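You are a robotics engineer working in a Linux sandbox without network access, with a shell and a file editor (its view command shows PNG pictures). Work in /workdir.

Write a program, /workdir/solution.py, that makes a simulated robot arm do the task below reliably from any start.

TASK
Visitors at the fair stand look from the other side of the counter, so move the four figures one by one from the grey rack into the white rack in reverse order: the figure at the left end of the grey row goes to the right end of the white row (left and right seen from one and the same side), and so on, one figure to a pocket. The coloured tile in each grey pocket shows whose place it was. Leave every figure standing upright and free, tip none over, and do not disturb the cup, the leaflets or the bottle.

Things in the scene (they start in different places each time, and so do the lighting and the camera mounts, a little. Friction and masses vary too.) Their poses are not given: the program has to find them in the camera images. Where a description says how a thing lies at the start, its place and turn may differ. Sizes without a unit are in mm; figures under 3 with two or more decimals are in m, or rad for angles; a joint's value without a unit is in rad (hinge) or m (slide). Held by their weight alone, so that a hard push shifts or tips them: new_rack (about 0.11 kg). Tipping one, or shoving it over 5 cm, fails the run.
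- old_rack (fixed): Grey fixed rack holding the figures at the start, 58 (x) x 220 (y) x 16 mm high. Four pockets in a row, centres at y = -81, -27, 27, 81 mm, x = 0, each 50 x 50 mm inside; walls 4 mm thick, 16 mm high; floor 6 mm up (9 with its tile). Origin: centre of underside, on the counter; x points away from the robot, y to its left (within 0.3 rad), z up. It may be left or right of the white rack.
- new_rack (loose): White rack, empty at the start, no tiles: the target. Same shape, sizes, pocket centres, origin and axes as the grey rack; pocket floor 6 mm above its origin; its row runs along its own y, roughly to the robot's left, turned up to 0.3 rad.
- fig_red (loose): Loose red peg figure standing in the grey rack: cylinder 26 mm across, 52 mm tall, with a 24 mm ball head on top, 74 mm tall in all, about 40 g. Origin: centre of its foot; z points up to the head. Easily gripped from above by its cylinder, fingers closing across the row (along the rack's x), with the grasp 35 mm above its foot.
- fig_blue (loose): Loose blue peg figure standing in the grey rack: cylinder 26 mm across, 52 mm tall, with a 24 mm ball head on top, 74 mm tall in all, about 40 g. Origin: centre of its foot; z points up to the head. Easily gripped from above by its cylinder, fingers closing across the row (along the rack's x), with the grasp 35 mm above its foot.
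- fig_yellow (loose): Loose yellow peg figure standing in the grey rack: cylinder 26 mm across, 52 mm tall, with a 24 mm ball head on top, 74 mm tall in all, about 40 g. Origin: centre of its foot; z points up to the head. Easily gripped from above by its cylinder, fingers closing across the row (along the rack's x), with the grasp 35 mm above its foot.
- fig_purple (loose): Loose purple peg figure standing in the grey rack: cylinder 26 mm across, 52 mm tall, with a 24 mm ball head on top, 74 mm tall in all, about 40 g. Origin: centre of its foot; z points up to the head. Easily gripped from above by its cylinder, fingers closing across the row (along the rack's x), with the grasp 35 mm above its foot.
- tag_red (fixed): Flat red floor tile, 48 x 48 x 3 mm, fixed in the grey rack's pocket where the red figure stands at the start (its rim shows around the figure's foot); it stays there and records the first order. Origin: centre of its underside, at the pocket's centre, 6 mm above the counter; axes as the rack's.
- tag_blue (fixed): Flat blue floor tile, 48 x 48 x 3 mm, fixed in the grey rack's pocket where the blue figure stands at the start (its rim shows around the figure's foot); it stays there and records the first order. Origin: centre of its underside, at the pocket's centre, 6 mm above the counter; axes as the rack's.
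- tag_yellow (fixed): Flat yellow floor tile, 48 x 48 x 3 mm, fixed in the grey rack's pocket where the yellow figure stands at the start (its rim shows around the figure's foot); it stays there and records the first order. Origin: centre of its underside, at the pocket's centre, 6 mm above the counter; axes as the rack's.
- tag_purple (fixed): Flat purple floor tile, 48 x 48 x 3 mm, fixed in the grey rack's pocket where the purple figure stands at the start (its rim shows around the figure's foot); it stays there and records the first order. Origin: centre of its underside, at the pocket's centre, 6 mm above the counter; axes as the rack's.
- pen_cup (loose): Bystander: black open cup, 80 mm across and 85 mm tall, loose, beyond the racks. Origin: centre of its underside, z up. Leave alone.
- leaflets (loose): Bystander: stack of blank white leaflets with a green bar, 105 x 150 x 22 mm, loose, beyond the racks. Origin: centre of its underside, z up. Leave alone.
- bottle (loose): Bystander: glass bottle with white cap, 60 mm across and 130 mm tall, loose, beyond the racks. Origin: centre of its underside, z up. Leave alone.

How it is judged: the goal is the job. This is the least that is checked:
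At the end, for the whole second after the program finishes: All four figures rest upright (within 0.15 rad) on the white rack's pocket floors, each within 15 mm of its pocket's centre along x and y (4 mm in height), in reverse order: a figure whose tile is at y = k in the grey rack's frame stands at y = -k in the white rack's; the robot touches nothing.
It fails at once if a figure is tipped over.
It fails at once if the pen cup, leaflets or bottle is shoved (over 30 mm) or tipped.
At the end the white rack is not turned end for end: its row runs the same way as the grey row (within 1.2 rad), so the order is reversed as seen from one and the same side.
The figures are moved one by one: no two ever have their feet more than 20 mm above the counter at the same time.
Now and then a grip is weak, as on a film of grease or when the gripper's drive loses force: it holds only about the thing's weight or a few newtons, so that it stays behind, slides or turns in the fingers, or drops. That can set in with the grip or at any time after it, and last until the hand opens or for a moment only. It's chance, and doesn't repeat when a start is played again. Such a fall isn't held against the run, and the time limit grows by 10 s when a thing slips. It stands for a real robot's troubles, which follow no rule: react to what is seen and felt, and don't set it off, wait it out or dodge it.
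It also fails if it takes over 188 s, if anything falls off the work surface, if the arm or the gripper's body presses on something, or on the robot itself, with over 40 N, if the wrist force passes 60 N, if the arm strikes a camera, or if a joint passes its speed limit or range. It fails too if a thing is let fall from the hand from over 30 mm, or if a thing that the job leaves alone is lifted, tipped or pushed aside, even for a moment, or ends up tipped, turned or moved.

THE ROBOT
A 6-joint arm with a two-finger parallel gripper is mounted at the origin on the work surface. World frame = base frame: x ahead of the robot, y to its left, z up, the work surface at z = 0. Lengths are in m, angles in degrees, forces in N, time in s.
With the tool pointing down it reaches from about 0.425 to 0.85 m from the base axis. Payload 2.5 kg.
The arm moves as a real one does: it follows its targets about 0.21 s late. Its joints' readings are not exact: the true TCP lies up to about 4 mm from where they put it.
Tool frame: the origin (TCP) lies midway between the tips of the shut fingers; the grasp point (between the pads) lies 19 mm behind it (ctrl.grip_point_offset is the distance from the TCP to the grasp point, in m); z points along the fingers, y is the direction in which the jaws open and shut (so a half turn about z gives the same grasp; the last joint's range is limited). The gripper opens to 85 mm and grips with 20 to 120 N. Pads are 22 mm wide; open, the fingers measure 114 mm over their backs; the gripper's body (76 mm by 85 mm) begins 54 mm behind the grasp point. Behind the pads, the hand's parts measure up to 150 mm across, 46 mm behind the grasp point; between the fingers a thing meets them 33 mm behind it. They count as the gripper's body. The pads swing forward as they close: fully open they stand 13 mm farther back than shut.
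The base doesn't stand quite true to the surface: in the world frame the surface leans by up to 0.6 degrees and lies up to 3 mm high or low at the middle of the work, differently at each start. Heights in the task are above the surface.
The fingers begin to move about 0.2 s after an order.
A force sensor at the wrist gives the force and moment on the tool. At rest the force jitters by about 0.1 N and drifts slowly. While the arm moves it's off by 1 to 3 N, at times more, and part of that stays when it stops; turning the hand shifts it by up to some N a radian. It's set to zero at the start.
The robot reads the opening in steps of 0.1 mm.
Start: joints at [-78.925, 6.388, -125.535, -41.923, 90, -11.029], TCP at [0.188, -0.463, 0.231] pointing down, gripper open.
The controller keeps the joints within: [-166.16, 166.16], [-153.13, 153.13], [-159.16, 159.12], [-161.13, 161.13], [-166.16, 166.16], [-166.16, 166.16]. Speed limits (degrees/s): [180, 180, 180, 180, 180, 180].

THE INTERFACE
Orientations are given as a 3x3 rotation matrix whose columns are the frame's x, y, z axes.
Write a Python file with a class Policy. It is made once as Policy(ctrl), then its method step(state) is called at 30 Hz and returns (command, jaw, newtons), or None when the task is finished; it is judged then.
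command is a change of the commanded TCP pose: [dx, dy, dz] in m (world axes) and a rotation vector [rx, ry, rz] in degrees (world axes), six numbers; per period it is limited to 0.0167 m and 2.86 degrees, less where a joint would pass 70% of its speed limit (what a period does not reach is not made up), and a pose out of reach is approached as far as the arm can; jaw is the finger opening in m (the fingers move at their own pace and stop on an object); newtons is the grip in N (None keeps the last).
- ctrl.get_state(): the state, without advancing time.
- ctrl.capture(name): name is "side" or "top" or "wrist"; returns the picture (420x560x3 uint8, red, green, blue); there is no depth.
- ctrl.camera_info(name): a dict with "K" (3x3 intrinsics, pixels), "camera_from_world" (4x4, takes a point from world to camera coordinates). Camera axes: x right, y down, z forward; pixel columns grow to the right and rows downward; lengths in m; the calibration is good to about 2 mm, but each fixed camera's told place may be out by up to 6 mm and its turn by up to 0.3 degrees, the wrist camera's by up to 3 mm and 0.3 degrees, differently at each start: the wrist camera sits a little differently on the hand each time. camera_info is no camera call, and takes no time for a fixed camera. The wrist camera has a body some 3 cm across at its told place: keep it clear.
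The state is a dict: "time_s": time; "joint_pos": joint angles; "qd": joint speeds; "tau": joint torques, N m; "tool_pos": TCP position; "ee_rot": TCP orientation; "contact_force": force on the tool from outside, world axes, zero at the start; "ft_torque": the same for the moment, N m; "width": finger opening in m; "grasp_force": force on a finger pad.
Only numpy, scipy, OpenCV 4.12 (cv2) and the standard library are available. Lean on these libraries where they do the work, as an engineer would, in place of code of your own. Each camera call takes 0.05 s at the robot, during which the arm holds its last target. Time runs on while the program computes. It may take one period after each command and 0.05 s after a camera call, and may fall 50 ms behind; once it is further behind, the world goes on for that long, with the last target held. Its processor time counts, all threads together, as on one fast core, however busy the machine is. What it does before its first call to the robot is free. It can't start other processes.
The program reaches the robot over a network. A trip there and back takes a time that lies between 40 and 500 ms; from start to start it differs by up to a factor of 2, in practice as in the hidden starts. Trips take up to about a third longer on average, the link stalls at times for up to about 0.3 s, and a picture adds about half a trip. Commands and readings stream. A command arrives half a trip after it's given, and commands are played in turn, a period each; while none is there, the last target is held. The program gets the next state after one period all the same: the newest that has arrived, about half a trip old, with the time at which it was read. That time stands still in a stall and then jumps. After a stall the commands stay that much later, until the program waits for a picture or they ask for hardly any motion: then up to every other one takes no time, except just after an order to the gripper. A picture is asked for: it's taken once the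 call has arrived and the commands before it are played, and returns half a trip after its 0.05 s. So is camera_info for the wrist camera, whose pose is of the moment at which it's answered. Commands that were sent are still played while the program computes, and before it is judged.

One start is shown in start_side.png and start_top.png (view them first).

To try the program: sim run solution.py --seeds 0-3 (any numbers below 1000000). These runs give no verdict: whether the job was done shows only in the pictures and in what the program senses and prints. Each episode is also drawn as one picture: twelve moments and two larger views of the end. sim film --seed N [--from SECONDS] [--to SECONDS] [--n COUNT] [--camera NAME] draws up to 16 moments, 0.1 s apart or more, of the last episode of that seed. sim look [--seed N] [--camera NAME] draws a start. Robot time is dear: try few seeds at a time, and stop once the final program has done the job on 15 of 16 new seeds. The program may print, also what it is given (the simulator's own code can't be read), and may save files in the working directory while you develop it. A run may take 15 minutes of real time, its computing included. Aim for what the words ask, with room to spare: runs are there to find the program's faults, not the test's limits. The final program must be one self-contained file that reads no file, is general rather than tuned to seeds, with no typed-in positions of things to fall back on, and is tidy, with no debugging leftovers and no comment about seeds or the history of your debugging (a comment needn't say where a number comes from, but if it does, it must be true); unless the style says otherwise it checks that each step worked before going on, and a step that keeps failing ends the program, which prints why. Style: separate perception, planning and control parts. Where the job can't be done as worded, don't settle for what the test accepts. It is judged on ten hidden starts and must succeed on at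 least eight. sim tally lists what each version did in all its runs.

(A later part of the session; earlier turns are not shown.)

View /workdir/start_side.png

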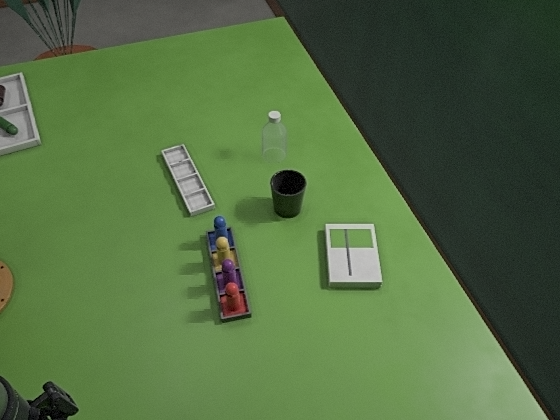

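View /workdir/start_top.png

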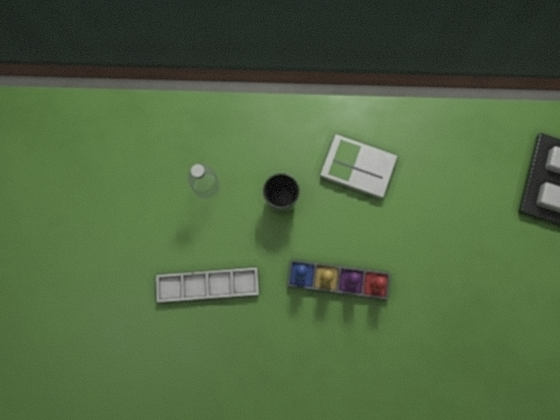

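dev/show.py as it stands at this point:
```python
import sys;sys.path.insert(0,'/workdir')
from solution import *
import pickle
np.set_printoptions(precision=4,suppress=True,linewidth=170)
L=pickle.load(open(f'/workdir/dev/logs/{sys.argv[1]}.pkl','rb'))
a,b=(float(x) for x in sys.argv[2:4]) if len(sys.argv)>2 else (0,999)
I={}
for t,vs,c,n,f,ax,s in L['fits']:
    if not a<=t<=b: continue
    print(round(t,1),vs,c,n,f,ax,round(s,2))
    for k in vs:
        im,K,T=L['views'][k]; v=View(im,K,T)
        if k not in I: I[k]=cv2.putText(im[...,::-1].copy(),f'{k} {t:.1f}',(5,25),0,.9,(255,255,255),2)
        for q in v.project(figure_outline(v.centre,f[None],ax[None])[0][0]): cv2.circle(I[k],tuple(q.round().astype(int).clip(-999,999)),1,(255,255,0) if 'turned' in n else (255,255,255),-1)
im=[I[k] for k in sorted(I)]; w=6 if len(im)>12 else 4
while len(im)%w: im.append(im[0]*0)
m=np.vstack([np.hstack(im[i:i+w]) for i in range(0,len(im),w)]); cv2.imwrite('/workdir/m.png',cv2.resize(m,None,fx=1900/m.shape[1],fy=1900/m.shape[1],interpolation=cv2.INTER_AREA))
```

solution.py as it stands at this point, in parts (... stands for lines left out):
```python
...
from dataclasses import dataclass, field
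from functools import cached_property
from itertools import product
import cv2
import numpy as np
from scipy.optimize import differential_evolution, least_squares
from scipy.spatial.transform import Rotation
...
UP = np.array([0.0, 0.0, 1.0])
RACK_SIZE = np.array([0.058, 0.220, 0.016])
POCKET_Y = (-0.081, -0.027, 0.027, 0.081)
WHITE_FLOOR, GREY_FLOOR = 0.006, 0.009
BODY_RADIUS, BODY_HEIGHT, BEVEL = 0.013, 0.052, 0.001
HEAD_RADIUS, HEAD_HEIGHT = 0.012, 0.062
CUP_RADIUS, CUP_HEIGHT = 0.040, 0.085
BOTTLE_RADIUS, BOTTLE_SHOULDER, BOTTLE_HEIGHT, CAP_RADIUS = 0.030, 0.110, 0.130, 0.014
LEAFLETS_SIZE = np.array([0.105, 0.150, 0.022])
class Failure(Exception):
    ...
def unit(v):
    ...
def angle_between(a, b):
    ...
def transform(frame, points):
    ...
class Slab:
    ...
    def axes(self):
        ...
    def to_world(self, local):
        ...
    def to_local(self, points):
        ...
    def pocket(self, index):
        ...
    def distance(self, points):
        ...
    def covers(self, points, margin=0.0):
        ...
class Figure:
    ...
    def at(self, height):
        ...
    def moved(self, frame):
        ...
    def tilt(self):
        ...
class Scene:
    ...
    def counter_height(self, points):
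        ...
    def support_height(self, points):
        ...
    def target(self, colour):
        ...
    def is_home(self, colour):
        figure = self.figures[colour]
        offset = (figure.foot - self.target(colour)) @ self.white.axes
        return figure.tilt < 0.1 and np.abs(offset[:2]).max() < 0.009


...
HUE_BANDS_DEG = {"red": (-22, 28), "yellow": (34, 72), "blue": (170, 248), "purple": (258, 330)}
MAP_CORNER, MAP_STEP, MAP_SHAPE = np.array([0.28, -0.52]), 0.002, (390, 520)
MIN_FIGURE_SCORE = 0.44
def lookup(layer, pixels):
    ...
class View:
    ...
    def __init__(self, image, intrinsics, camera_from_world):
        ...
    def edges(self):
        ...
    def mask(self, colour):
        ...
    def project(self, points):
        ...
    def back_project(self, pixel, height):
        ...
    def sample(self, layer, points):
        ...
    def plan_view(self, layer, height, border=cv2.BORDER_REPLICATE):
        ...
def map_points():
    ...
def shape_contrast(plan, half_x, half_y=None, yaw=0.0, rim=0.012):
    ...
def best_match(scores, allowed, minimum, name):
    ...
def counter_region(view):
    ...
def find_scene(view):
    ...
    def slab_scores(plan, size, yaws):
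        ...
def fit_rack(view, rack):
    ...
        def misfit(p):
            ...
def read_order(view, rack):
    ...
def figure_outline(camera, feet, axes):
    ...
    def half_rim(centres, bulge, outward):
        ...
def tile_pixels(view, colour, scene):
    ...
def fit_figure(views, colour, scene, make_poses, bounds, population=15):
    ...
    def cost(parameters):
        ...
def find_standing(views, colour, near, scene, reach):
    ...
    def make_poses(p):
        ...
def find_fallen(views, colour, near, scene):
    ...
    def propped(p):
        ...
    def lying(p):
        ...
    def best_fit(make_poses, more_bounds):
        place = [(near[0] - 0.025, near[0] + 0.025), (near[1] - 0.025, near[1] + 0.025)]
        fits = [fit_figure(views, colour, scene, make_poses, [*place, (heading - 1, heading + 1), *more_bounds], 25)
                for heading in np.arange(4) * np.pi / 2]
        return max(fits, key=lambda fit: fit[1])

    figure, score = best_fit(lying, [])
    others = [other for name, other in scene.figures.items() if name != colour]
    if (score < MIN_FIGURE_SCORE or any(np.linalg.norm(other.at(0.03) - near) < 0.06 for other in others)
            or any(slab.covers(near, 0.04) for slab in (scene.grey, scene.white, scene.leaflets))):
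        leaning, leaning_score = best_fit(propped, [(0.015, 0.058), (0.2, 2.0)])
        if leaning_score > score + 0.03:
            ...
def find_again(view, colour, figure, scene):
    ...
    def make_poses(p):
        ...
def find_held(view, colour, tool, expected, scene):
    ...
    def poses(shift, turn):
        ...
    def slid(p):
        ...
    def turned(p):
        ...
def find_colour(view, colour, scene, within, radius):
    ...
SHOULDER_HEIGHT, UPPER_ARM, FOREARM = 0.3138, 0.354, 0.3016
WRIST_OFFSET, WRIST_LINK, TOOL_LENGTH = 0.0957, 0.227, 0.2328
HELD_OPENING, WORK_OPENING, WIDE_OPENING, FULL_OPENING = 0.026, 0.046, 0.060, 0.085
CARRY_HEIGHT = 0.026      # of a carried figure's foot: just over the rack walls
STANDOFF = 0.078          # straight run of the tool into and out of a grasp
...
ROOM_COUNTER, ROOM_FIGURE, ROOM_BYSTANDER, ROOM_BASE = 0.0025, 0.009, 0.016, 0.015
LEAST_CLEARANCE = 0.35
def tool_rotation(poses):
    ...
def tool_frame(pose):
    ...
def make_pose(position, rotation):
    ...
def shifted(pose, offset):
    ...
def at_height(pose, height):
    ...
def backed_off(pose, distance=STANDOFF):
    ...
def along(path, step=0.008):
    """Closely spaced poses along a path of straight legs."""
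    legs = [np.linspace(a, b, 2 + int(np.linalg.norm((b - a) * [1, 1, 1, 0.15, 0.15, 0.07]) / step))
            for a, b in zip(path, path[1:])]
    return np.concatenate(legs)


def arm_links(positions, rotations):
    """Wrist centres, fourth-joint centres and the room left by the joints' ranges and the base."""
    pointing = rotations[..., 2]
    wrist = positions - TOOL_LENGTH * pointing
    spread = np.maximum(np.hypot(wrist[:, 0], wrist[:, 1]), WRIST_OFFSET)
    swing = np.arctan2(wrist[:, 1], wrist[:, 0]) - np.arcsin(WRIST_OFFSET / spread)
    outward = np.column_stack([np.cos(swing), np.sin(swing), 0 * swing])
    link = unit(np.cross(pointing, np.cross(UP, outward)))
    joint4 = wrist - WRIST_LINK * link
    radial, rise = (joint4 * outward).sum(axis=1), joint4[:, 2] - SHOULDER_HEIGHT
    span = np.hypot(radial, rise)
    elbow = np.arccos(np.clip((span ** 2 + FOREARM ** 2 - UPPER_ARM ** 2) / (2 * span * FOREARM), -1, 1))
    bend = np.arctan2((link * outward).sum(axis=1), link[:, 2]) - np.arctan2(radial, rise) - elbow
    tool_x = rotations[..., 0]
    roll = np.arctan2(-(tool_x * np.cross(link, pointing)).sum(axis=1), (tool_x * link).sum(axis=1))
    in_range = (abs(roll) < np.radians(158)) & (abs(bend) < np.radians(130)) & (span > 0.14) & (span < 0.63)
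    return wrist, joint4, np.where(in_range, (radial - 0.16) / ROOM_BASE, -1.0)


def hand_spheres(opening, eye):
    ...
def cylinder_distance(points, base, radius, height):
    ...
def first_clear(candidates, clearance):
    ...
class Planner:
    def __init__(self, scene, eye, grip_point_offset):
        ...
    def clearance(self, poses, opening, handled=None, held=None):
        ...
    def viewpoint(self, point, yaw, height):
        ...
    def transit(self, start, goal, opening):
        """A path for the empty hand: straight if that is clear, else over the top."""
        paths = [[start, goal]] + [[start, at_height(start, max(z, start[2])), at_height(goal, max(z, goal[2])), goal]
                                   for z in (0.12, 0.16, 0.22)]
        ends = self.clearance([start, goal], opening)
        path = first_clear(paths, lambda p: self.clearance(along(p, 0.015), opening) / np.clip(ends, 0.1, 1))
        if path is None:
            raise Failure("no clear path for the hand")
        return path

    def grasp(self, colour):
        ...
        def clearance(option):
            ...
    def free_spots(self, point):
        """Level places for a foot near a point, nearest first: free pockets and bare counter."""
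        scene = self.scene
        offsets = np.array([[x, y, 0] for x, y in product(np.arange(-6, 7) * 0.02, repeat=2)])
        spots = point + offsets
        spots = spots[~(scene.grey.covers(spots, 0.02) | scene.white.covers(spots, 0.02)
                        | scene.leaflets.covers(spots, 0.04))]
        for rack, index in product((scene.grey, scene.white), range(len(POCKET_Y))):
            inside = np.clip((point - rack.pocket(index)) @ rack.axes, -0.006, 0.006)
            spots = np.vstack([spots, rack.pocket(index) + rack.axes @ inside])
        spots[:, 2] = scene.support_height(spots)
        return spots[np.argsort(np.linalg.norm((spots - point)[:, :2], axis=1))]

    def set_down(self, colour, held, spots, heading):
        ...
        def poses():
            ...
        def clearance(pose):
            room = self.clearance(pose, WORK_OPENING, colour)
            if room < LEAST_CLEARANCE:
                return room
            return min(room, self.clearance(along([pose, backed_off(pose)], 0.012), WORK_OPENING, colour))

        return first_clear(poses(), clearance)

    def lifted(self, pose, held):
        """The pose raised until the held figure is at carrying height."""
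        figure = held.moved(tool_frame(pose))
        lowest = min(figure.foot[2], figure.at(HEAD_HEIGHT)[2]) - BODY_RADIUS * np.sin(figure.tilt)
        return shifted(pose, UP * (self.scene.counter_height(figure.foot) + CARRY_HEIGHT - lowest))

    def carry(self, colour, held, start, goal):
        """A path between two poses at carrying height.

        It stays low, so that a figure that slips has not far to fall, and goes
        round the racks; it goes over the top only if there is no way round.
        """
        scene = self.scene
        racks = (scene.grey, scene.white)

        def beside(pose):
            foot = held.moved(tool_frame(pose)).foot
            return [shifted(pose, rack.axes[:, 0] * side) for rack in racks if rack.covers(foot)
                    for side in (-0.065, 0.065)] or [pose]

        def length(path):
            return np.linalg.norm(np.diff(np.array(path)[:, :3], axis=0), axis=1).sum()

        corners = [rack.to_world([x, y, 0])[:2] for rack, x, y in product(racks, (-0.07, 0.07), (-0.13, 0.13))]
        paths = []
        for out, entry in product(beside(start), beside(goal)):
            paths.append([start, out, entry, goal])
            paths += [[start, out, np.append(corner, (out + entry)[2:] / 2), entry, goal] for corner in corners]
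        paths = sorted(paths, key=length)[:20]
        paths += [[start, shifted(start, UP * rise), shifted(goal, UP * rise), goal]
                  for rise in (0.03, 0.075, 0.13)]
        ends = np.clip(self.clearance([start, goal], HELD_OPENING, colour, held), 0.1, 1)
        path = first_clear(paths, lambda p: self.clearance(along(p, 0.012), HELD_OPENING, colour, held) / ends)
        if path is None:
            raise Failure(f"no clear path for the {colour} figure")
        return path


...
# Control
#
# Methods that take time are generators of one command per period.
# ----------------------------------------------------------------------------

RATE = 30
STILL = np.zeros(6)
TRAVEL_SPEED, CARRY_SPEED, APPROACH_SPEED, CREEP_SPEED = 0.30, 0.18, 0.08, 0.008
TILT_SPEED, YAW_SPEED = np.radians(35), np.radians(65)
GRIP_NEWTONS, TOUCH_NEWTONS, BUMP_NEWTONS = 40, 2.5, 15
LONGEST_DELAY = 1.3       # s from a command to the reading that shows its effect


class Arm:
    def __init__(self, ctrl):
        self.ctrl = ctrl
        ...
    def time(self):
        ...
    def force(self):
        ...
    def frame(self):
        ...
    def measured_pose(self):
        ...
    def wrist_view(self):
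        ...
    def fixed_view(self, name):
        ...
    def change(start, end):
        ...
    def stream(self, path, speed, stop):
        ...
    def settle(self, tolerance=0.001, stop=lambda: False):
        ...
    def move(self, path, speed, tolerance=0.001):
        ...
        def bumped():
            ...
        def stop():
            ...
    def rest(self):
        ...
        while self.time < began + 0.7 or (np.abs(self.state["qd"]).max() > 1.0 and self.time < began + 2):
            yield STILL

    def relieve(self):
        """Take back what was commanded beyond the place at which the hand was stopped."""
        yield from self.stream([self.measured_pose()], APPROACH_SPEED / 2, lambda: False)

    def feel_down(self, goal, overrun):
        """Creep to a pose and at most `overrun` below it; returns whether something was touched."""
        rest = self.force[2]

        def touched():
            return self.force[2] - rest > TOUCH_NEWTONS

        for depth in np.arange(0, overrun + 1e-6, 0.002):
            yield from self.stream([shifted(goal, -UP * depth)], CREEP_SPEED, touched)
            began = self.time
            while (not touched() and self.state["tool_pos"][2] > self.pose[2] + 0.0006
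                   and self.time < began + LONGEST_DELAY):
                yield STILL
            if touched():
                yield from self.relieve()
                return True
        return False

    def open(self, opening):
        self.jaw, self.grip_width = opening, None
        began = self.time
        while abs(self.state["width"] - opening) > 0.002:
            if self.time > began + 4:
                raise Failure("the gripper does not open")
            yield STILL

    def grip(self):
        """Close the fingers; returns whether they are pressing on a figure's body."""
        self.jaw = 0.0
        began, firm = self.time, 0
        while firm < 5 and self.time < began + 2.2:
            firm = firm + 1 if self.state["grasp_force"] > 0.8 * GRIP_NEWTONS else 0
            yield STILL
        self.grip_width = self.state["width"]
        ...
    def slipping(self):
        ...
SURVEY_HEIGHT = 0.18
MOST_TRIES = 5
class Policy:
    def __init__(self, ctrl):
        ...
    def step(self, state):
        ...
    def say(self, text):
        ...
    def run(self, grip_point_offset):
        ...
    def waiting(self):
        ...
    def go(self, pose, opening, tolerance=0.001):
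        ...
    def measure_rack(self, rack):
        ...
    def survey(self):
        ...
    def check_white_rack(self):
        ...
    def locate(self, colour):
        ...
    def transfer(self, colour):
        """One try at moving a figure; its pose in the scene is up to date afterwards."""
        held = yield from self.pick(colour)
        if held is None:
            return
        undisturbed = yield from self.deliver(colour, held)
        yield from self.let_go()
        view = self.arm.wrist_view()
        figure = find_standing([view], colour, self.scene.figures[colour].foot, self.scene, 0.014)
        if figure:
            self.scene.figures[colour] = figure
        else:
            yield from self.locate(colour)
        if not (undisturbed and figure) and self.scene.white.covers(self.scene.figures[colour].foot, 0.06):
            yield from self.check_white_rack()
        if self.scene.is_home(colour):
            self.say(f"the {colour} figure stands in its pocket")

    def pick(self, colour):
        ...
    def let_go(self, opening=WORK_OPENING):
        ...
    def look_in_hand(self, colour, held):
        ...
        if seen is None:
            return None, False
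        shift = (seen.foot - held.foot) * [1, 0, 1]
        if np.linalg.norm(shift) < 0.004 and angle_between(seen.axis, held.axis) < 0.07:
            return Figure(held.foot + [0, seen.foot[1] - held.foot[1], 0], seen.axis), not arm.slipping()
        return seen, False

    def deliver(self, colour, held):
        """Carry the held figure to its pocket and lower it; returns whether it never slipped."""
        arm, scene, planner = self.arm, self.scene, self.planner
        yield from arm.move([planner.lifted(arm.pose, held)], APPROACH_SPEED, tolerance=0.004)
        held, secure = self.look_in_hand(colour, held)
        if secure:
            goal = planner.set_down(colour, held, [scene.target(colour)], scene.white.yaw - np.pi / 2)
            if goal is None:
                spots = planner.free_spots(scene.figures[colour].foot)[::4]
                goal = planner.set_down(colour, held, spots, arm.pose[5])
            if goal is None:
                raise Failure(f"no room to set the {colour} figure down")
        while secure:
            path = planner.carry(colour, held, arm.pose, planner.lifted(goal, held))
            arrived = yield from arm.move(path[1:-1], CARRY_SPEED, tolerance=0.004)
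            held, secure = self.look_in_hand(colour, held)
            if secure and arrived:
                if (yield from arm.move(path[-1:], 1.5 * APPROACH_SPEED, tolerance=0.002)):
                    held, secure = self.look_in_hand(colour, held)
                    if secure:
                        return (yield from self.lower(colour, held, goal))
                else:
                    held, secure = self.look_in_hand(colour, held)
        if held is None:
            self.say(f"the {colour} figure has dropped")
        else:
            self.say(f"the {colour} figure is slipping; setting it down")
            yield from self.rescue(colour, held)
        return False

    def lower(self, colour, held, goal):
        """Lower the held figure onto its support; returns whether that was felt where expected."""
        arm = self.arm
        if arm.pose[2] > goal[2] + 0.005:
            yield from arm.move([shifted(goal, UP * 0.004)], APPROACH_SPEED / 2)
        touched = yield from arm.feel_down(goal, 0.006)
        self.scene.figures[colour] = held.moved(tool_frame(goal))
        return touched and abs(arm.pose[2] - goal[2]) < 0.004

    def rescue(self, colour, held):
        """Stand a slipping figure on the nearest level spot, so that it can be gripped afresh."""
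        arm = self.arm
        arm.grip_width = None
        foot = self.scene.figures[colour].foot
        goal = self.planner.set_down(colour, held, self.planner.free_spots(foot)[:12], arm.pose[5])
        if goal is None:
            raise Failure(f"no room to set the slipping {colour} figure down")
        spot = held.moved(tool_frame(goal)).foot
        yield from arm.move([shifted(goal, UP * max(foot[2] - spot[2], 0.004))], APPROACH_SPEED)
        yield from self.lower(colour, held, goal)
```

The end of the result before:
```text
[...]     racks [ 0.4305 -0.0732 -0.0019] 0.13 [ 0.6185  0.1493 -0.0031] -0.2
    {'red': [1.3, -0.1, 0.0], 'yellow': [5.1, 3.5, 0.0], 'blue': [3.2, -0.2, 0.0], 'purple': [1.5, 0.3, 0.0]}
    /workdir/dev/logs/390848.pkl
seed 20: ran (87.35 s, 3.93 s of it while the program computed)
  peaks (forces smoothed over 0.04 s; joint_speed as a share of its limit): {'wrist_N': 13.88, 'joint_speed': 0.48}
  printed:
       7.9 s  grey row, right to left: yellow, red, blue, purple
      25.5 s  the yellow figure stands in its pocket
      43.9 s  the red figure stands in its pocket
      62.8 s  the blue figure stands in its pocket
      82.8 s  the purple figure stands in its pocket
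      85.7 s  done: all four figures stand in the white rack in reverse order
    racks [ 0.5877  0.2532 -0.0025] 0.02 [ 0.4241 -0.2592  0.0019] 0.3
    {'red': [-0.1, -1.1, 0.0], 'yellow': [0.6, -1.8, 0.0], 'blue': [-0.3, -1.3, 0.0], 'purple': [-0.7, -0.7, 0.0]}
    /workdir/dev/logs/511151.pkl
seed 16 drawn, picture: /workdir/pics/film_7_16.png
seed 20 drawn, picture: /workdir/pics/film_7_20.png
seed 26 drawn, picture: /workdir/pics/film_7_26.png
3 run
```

```bash
cd /workdir; python3 dev/show.py 390848 | grep -v turned; sim tally
```

View /workdir/pics/film_7_26.png

View /workdir/m.png

```text
7.9 [2] red find_standing.make_poses [ 0.4366 -0.1022  0.0071] [0. 0. 1.] 0.53
7.9 [2] yellow find_standing.make_poses [0.4217 0.0117 0.0071] [0. 0. 1.] 0.56
7.9 [2] blue find_standing.make_poses [ 0.441  -0.1549  0.0071] [0. 0. 1.] 0.55
7.9 [2] purple find_standing.make_poses [ 0.4286 -0.0469  0.0071] [0. 0. 1.] 0.57
10.1 [3] blue find_again.make_poses [ 0.4412 -0.1539  0.0071] [0. 0. 1.] 0.55
13.6 [4] blue find_held.slid [ 0.4424 -0.1538  0.0231] [0.0004 0.0001 1.    ] 0.61
17.3 [5] blue find_held.slid [0.5707 0.2412 0.0219] [ 0.0004 -0.0002  1.    ] 0.66
19.1 [6] blue find_held.slid [0.6343 0.2289 0.0221] [0.0002 0.     1.    ] 0.66
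24.3 [7] blue find_standing.make_poses [0.6353 0.2282 0.0029] [0. 0. 1.] 0.69
27.2 [8] red find_again.make_poses [ 0.4365 -0.1018  0.0071] [0. 0. 1.] 0.63
30.8 [9] red find_held.slid [ 0.4374 -0.1016  0.024 ] [ 0.0003 -0.0002  1.    ] 0.62
34.0 [10] red find_held.slid [0.56   0.1882 0.0226] [0.0004 0.     1.    ] 0.68
35.7 [11] red find_held.slid [0.6237 0.176  0.0226] [ 0.0002 -0.      1.    ] 0.69
40.9 [12] red find_standing.make_poses [0.6248 0.1757 0.0029] [0. 0. 1.] 0.71
43.5 [13] purple find_again.make_poses [ 0.4284 -0.0466  0.0071] [0. 0. 1.] 0.58
46.9 [14] purple find_held.slid [ 0.4293 -0.0464  0.0239] [ 0.0002 -0.0001  1.    ] 0.63
49.5 [15] purple find_held.slid [0.5493 0.1354 0.0231] [ 0.0004 -0.      1.    ] 0.59
51.2 [16] purple find_held.slid [0.6131 0.123  0.0229] [ 0.0002 -0.      1.    ] 0.66
56.6 [17] purple find_standing.make_poses [0.6147 0.1231 0.0029] [0. 0. 1.] 0.66
58.8 [18] yellow find_again.make_poses [0.4212 0.0113 0.0071] [0. 0. 1.] 0.63
62.2 [19] yellow find_held.slid [0.4224 0.0114 0.0231] [ 0.0001 -0.0001  1.    ] 0.64
65.7 [20] yellow find_held.slid [0.5386 0.0827 0.0226] [0.0004 0.0002 1.    ] 0.68
67.4 [21] yellow find_held.slid [0.6022 0.0701 0.0224] [ 0.0003 -0.      1.    ] 0.7
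72.7 [22] yellow find_standing.make_poses [0.604  0.0702 0.0029] [0. 0. 1.] 0.64
77.2 [23] red find_standing.make_poses [0.6251 0.1754 0.0029] [0. 0. 1.] 0.73
77.2 [23] yellow find_standing.make_poses [0.6081 0.0724 0.0029] [0. 0. 1.] 0.52
77.2 [23] blue find_standing.make_poses [0.6377 0.2279 0.0029] [0. 0. 1.] 0.73
77.2 [23] purple find_standing.make_poses [0.6146 0.1229 0.0029] [0. 0. 1.] 0.72
version 1, dev/probe.py: 1 runs, on seeds 2; peak wrist force 0 N, highest fall 0 mm, largest shift of a thing to be left alone 0 mm
version 2, dev/p2.py: 1 runs, on seeds 12; peak wrist force 17 N, highest fall 0 mm, largest shift of a thing to be left alone 0 mm
version 3, dev/logged.py: 2 runs, on seeds 16,26; peak wrist force 11 N, highest fall 3 mm, largest shift of a thing to be left alone 0 mm
version 4, dev/logged.py: 3 runs, on seeds 16,20,26; peak wrist force 16 N, highest fall 0 mm, largest shift of a thing to be left alone 0 mm
The program as it stands hasn't run.
```

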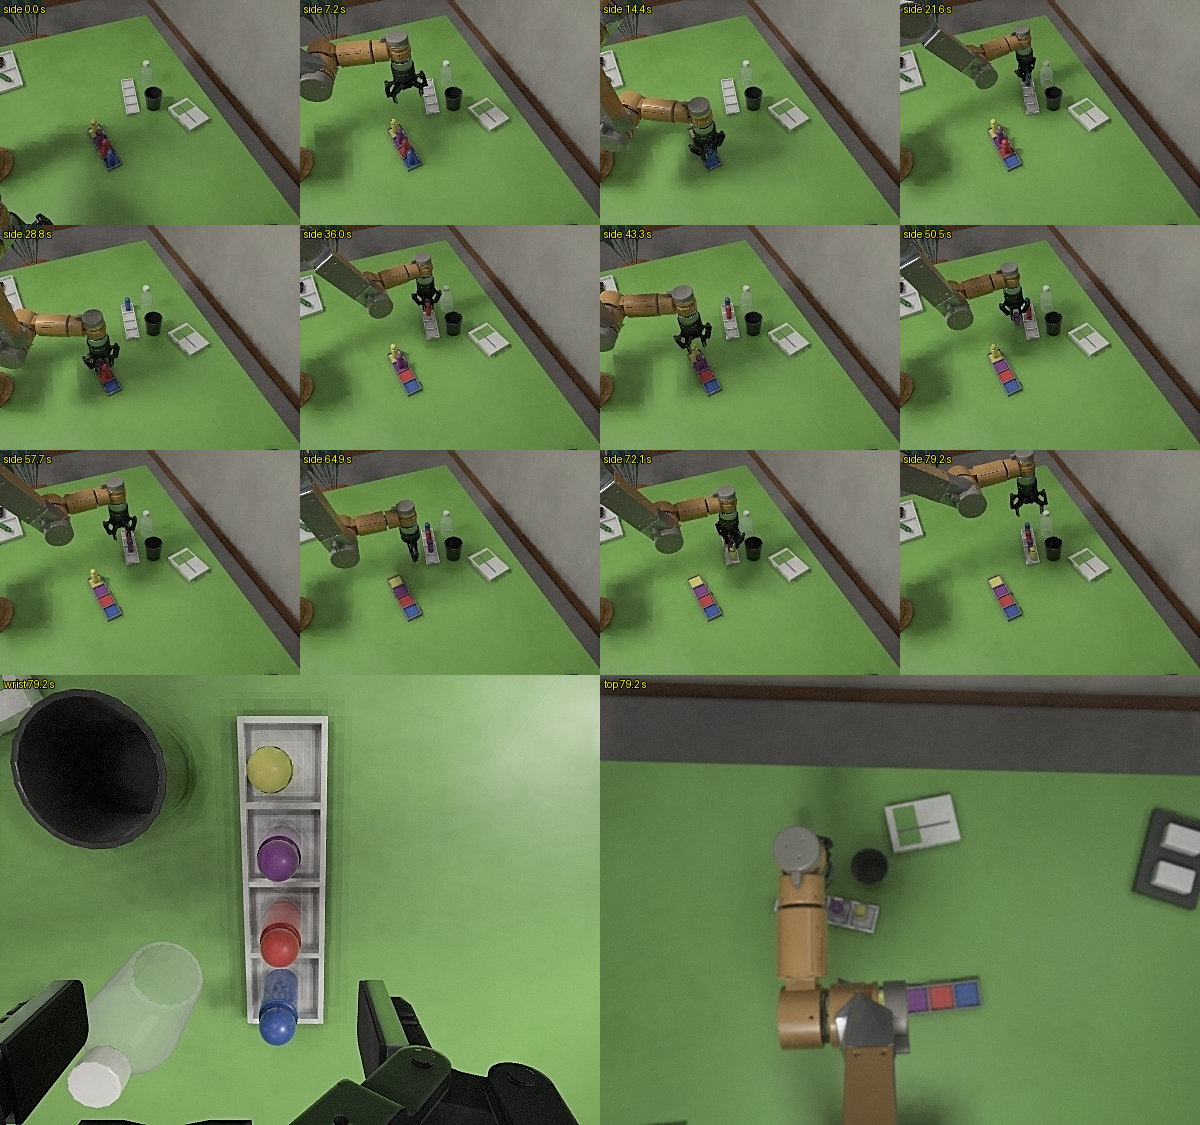

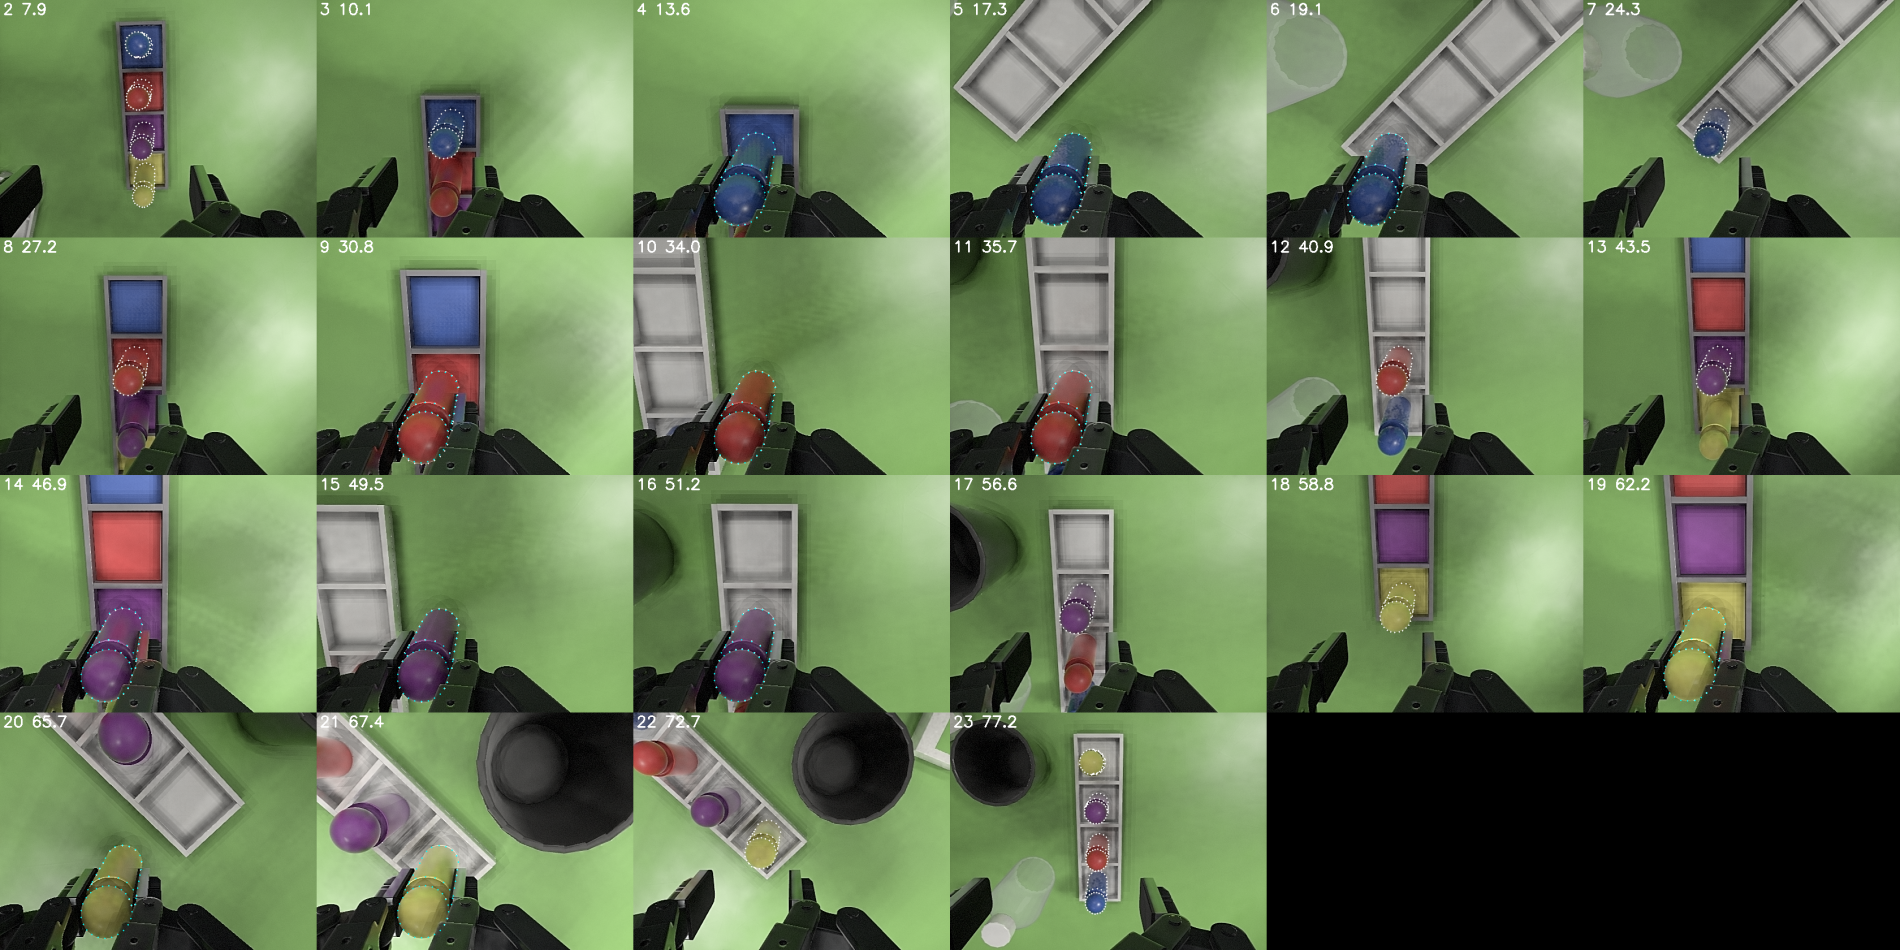

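```bash
cd /workdir; python3 - <<'E'
s=open('solution.py').read()
def R(a,b):
    global s
    assert s.count(a)==1,(a,s.count(a)); s=s.replace(a,b)
R("if leaning_score > score + 0.03","if leaning_score > score + 0.06")
R("np.abs(offset[:2]).max() < 0.009","np.abs(offset[:2]).max() < 0.011")
R("GRIP_NEWTONS, TOUCH_NEWTONS, BUMP_NEWTONS = 40, 2.5, 15","GRIP_NEWTONS, TOUCH_NEWTONS, BUMP_NEWTONS = 24, 2.5, 15")
R("TRAVEL_SPEED, CARRY_SPEED, APPROACH_SPEED, CREEP_SPEED = 0.30, 0.18, 0.08, 0.008","TRAVEL_SPEED, CARRY_SPEED, APPROACH_SPEED, LOWER_SPEED, CREEP_SPEED = 0.30, 0.18, 0.08, 0.02, 0.008")
a=s.index("    def feel_down"); b=s.index("    def open(")
s=s[:a]+'''    def feel_down(self, goal, overrun):
        """Go down to a pose and at most `overrun` below it; returns whether something was touched.

        The arm is never commanded far beyond where it has been seen to be free,
        which bounds the force however late the readings come.
        """
        rest = self.force[2]

        def touched():
            return self.force[2] - rest > TOUCH_NEWTONS

        height = self.pose[2] - goal[2]
        stages = [(h, LOWER_SPEED) for h in (0.012, 0.004) if h < height - 0.002]
        stages += [(-depth, CREEP_SPEED) for depth in np.arange(0, overrun + 1e-6, 0.002) if -depth < height]
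        for level, speed in stages:
            yield from self.stream([shifted(goal, UP * level)], speed, touched)
            began = self.time
            while (not touched() and self.state["tool_pos"][2] > self.pose[2] + speed * 0.1
                   and self.time < began + LONGEST_DELAY):
                yield STILL
            if touched():
                for _ in range(4):
                    yield STILL
                if touched():
                    yield from self.relieve()
                    return True
        return False

'''+s[b:]
R("scene.grey.covers(spots, 0.02) | scene.white.covers(spots, 0.02)","scene.grey.covers(spots, 0.015) | scene.white.covers(spots, 0.015)")
R("@ rack.axes, -0.006, 0.006)","@ rack.axes, -0.009, 0.009)")
a=s.index("    def deliver")
s=s[:a]+'''    def deliver(self, colour, held):
        """Carry the held figure to its pocket and lower it; returns whether all went as planned.

        The figure is looked at after each leg, and whenever the grip changes.
        """
        arm, planner = self.arm, self.planner
        yield from arm.move([planner.lifted(arm.pose, held)], APPROACH_SPEED, tolerance=0.004)
        held, secure = self.look_in_hand(colour, held)
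        goal = planner.destination(colour, held, arm.pose) if secure else None
        for _ in range(MOST_TRIES):
            if not secure:
                break
            path = planner.carry(colour, held, arm.pose, planner.lifted(goal, held))
            for leg, speed, tolerance in ((path[1:-1], CARRY_SPEED, 0.004), (path[-1:], APPROACH_SPEED, 0.002)):
                arrived = yield from arm.move(leg, speed, tolerance)
                held, secure = self.look_in_hand(colour, held)
                if not (arrived and secure):
                    break
            else:
                return (yield from self.lower(colour, held, goal))
        if held is None:
            self.say(f"the {colour} figure has dropped")
        else:
            self.say(f"the {colour} figure is slipping; setting it down")
            yield from self.rescue(colour, held, planner.free_spots(self.scene.figures[colour].foot))
        return False

    def lower(self, colour, held, goal):
        """Lower the held figure into place; returns whether its support was felt where expected."""
        arm, scene = self.arm, self.scene
        touched = yield from arm.feel_down(goal, 0.006)
        scene.figures[colour] = held.moved(tool_frame(goal))
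        if touched and arm.pose[2] > goal[2] + 0.006:
            held, unmoved = self.look_in_hand(colour, held)
            if unmoved:
                self.say(f"something is in the way of the {colour} figure; standing it aside")
                yield from arm.move([self.planner.lifted(arm.pose, held)], APPROACH_SPEED)
                scene.figures[colour] = held.moved(arm.frame)
                spots = self.planner.free_spots(scene.figures[colour].foot)
                yield from self.rescue(colour, held, spots[~scene.white.covers(spots, 0.03)])
            return False
        return touched

    def rescue(self, colour, held, spots):
        """Stand the held figure on the nearest of these spots, so that it can be gripped afresh."""
        arm, scene = self.arm, self.scene
        arm.grip_width = None
        goal = self.planner.set_down(colour, held, spots[:12], arm.pose[5])
        if goal is None:
            raise Failure(f"no room to set the {colour} figure down")
        standing = held.moved(tool_frame(goal))
        height = max(scene.figures[colour].foot[2] - standing.foot[2], 0.002)
        yield from arm.move([shifted(goal, UP * height)], APPROACH_SPEED)
        yield from arm.feel_down(goal, 0.004)
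        scene.figures[colour] = standing
'''
R("    def lifted(self",'''    def destination(self, colour, held, start):
        """The tool pose that stands the figure in its pocket or, if the grip leaves
        no room for that, on a free spot where it can be gripped from above."""
        scene = self.scene
        goal = self.set_down(colour, held, [scene.target(colour)], scene.white.yaw - np.pi / 2)
        if goal is None:
            spots = self.free_spots(scene.figures[colour].foot)
            goal = self.set_down(colour, held, spots[~scene.white.covers(spots, 0.03)][::4], start[5])
        if goal is None:
            raise Failure(f"no room to set the {colour} figure down")
        return goal

    def lifted(self''')
R("""        if not (undisturbed and figure) and self.scene.white.covers(self.scene.figures[colour].foot, 0.06):""","""        if not (undisturbed and figure) and not self.scene.grey.covers(self.scene.figures[colour].foot):""")
open('solution.py','w').write(s)
E
cat > dev/faults.py <<'E'

# test-only fault injection: FAULTS maps the n-th pick to a fault
_n=dict(pick=0,moves=0,t0=None,kind=None,armed=False)
_pick=Policy.pick
def pick(self,colour):
    _n['pick']+=1; _n['kind']=FAULTS.get(_n['pick']); _n['moves']=0; _n['t0']=None; _n['armed']=False
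    h=yield from _pick(self,colour); _n['armed']=True
    if h is not None and _n['kind'] and _n['kind'][0]=='turn':
        r=Rotation.from_rotvec([0,_n['kind'][1],0]); c=h.at(.04); h=Figure(c+r.apply(h.foot-c),r.apply(h.axis))
    return h
Policy.pick=pick
_mv=Arm.move
def move(self,*a,**k):
    if _n['armed']:
        _n['moves']+=1; k_=_n['kind']
        if k_ and k_[0]=='open' and _n['moves']==k_[1]: _n['t0']=self.time+k_[2]
    return (yield from _mv(self,*a,**k))
Arm.move=move
_s2=Policy.step
def step(self,st):
    r=_s2(self,st)
    if r and _n['t0'] and self.arm.jaw==0 and _n['t0']<st['time_s']<_n['t0']+_n['kind'][3]:
        return r[0],_n['kind'][4],r[2]
    return r
Policy.step=step
E
mk(){ (cat solution.py dev/logtail.py; echo "FAULTS=$1"; cat dev/faults.py) > dev/f.py; }
mk "{1:('open',1,0,1.0,0.028),3:('open',2,1.0,0.5,0.04),5:('open',3,0.35,9,0.03)}"; sim run dev/f.py --seeds 10,11
```

```text
seed 10: ran (2.19 s, 0.38 s of it while the program computed)
  peaks (forces smoothed over 0.04 s; joint_speed as a share of its limit): {'wrist_N': 0.04, 'joint_speed': 0.0}
  printed:
       0.1 s  giving up: no clear path for the hand
    /workdir/dev/logs/120820.pkl
seed 11: ran (2.16 s, 0.43 s of it while the program computed)
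  peaks (forces smoothed over 0.04 s; joint_speed as a share of its limit): {'wrist_N': 0.3, 'joint_speed': 0.0}
  printed:
       0.1 s  giving up: no clear path for the hand
    /workdir/dev/logs/959239.pkl
2 run
```

```bash
cd /workdir; cat > dev/t10.py <<'E'
import sys;sys.path.insert(0,'/workdir')
from solution import *
from numpy import array
import pickle
np.set_printoptions(precision=3,suppress=True,linewidth=170)
for n in (120820,959239):
    L=pickle.load(open(f'dev/logs/{n}.pkl','rb')); sc=eval(L['scene']); print(sc)
    P=Planner(sc,np.array([.0682,.0234,-.1434]),.0187); s=L['states'][0][1]; g=P.viewpoint(sc.white.origin,sc.white.yaw,.18); print(s,g)
    print([round(float(P.clearance(p,.085)),1) for p in along([s,g],.03)])
E
python3 dev/t10.py
```

```text
Scene(grey=Slab(origin=array([ 0.546, -0.19 ,  0.   ]), yaw=np.float64(-0.2), size=array([0.058, 0.22 , 0.016]), floor=0.009), white=Slab(origin=array([0.502, 0.164, 0.   ]), yaw=np.float64(0.2), size=array([0.058, 0.22 , 0.016]), floor=0.006), leaflets=Slab(origin=array([ 0.722, -0.218,  0.   ]), yaw=np.float64(-0.30000000000000004), size=array([0.105, 0.15 , 0.022]), floor=0.0), cup=array([ 0.718, -0.012,  0.   ]), bottle=array([0.7 , 0.24, 0.  ]), homes={}, figures={})
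[ 0.187 -0.459  0.227  0.011  0.002 -1.185] [ 0.516  0.159  0.18   0.     0.    -1.371]
[6.8, 5.6, 4.4, 3.3, 2.3, 1.4, 0.7, 0.0, -1.0, -1.0, -1.0, -1.0, -1.0, -1.0, -1.0, 0.1, 0.7, 1.5, 2.4, 3.4, 4.5, 5.7, 6.9, 8.2, 9.2]
Scene(grey=Slab(origin=array([ 0.538, -0.186,  0.   ]), yaw=np.float64(-0.3), size=array([0.058, 0.22 , 0.016]), floor=0.009), white=Slab(origin=array([0.516, 0.124, 0.   ]), yaw=np.float64(-0.2), size=array([0.058, 0.22 , 0.016]), floor=0.006), leaflets=Slab(origin=array([ 0.73 , -0.272,  0.   ]), yaw=np.float64(-1.1102230246251565e-16), size=array([0.105, 0.15 , 0.022]), floor=0.0), cup=array([0.718, 0.058, 0.   ]), bottle=array([0.66 , 0.214, 0.   ]), homes={}, figures={})
[ 0.187 -0.459  0.225  0.016  0.003 -1.185] [ 0.527  0.114  0.18   0.     0.    -1.771]
[6.9, 5.7, 4.6, 3.6, 2.7, 1.9, 1.3, 0.7, 0.3, -1.0, -1.0, -1.0, 0.0, 0.3, 0.8, 1.3, 2.0, 2.8, 3.7, 4.7, 5.8, 7.0, 8.2, 8.2]
```

```bash
cd /workdir; python3 - <<'E'
s=open('solution.py').read()
def R(a,b):
    global s
    assert s.count(a)==1,(a,s.count(a)); s=s.replace(a,b)
R("def arm_links",'''def bowed(start, goal):
    """A path that swings round the robot's base instead of cutting the corner."""
    poses = np.linspace(start, goal, 5)
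    radii = np.linspace(np.hypot(*start[:2]), np.hypot(*goal[:2]), len(poses))
    poses[:, :2] = unit(poses[:, :2]) * radii[:, None]
    return list(poses)


def arm_links''')
R('''        paths = [[start, goal]] + [[start, at_height(start, max(z, start[2])), at_height(goal, max(z, goal[2])), goal]
                                   for z in (0.12, 0.16, 0.22)]
''','''        paths = [[start, goal], bowed(start, goal)]
        for height in (0.12, 0.16, 0.22):
            ends = [at_height(pose, max(height, pose[2])) for pose in (start, goal)]
            paths += [[start, *ends, goal], [start, *bowed(*ends), goal]]
''')
R('''        ends = self.clearance([start, goal], opening)
        path = first_clear(paths, lambda p: self.clearance(along(p, 0.015), opening) / np.clip(ends, 0.1, 1))
''','''        at_ends = np.clip(self.clearance([start, goal], opening), 0.1, 1)
        path = first_clear(paths, lambda p: self.clearance(along(p, 0.015), opening) / at_ends)
''')
R("[start, shifted(start, UP * rise), shifted(goal, UP * rise), goal]","[start, *bowed(shifted(start, UP * rise), shifted(goal, UP * rise)), goal]")
R("        ends = np.clip(self.clearance([start, goal], HELD","        at_ends = np.clip(self.clearance([start, goal], HELD")
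R("colour, held) / ends)","colour, held) / at_ends)")
open('solution.py','w').write(s)
E
cat > dev/mk.sh <<'E'
(cat solution.py dev/logtail.py; echo "FAULTS=$1"; cat dev/faults.py) > dev/f.py
E
sh dev/mk.sh "{1:('open',1,0,1.0,0.028),3:('open',2,1.0,0.5,0.04),5:('open',3,0.35,9,0.03)}"; sim run dev/f.py --seeds 10,11
```

```text
seed 10: ran (68.29 s, 2.44 s of it while the program computed)
  peaks (forces smoothed over 0.04 s; joint_speed as a share of its limit): {'wrist_N': 9.11, 'joint_speed': 0.37}
  printed:
       8.8 s  grey row, right to left: purple, blue, red, yellow
      15.1 s  the purple figure is slipping; setting it down
      29.1 s  the purple figure has dropped
      40.0 s  the purple figure has dropped
      50.8 s  the purple figure has dropped
      61.7 s  the purple figure has dropped
      66.8 s  giving up: the purple figure is not in its pocket after 5 tries
    racks [ 0.5471 -0.1874 -0.0015] -0.21 [0.5013 0.164  0.0017] 0.21
    {'red': [-17.6, -299.7, -0.2], 'yellow': [1.8, -199.8, -0.2], 'blue': [-42.6, -406.1, -0.2], 'purple': [-71.5, 0.0, -5.4]}
    /workdir/dev/logs/303460.pkl
seed 11: ran (68.75 s, 2.63 s of it while the program computed)
  peaks (forces smoothed over 0.04 s; joint_speed as a share of its limit): {'wrist_N': 6.53, 'joint_speed': 0.27}
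  printed:
       8.0 s  grey row, right to left: purple, red, yellow, blue
      13.9 s  the purple figure is slipping; setting it down
      22.6 s  the purple figure is slipping; setting it down
      34.2 s  the purple figure has dropped
      40.5 s  found the purple figure standing
      52.1 s  the purple figure has dropped
      62.2 s  the purple figure has dropped
      67.3 s  giving up: the purple figure is not in its pocket after 5 tries
    racks [ 0.5423 -0.1806 -0.0063] -0.28 [ 0.5191  0.1272 -0.0057] -0.22
    {'red': [86.2, -346.2, 2.4], 'yellow': [90.8, -244.0, 2.4], 'blue': [94.3, -135.7, 2.4], 'purple': [-70.9, 1.5, -5.4]}
    /workdir/dev/logs/106056.pkl
seed 10 drawn, picture: /workdir/pics/film_11_10.png
seed 11 drawn, picture: /workdir/pics/film_11_11.png
2 run
```

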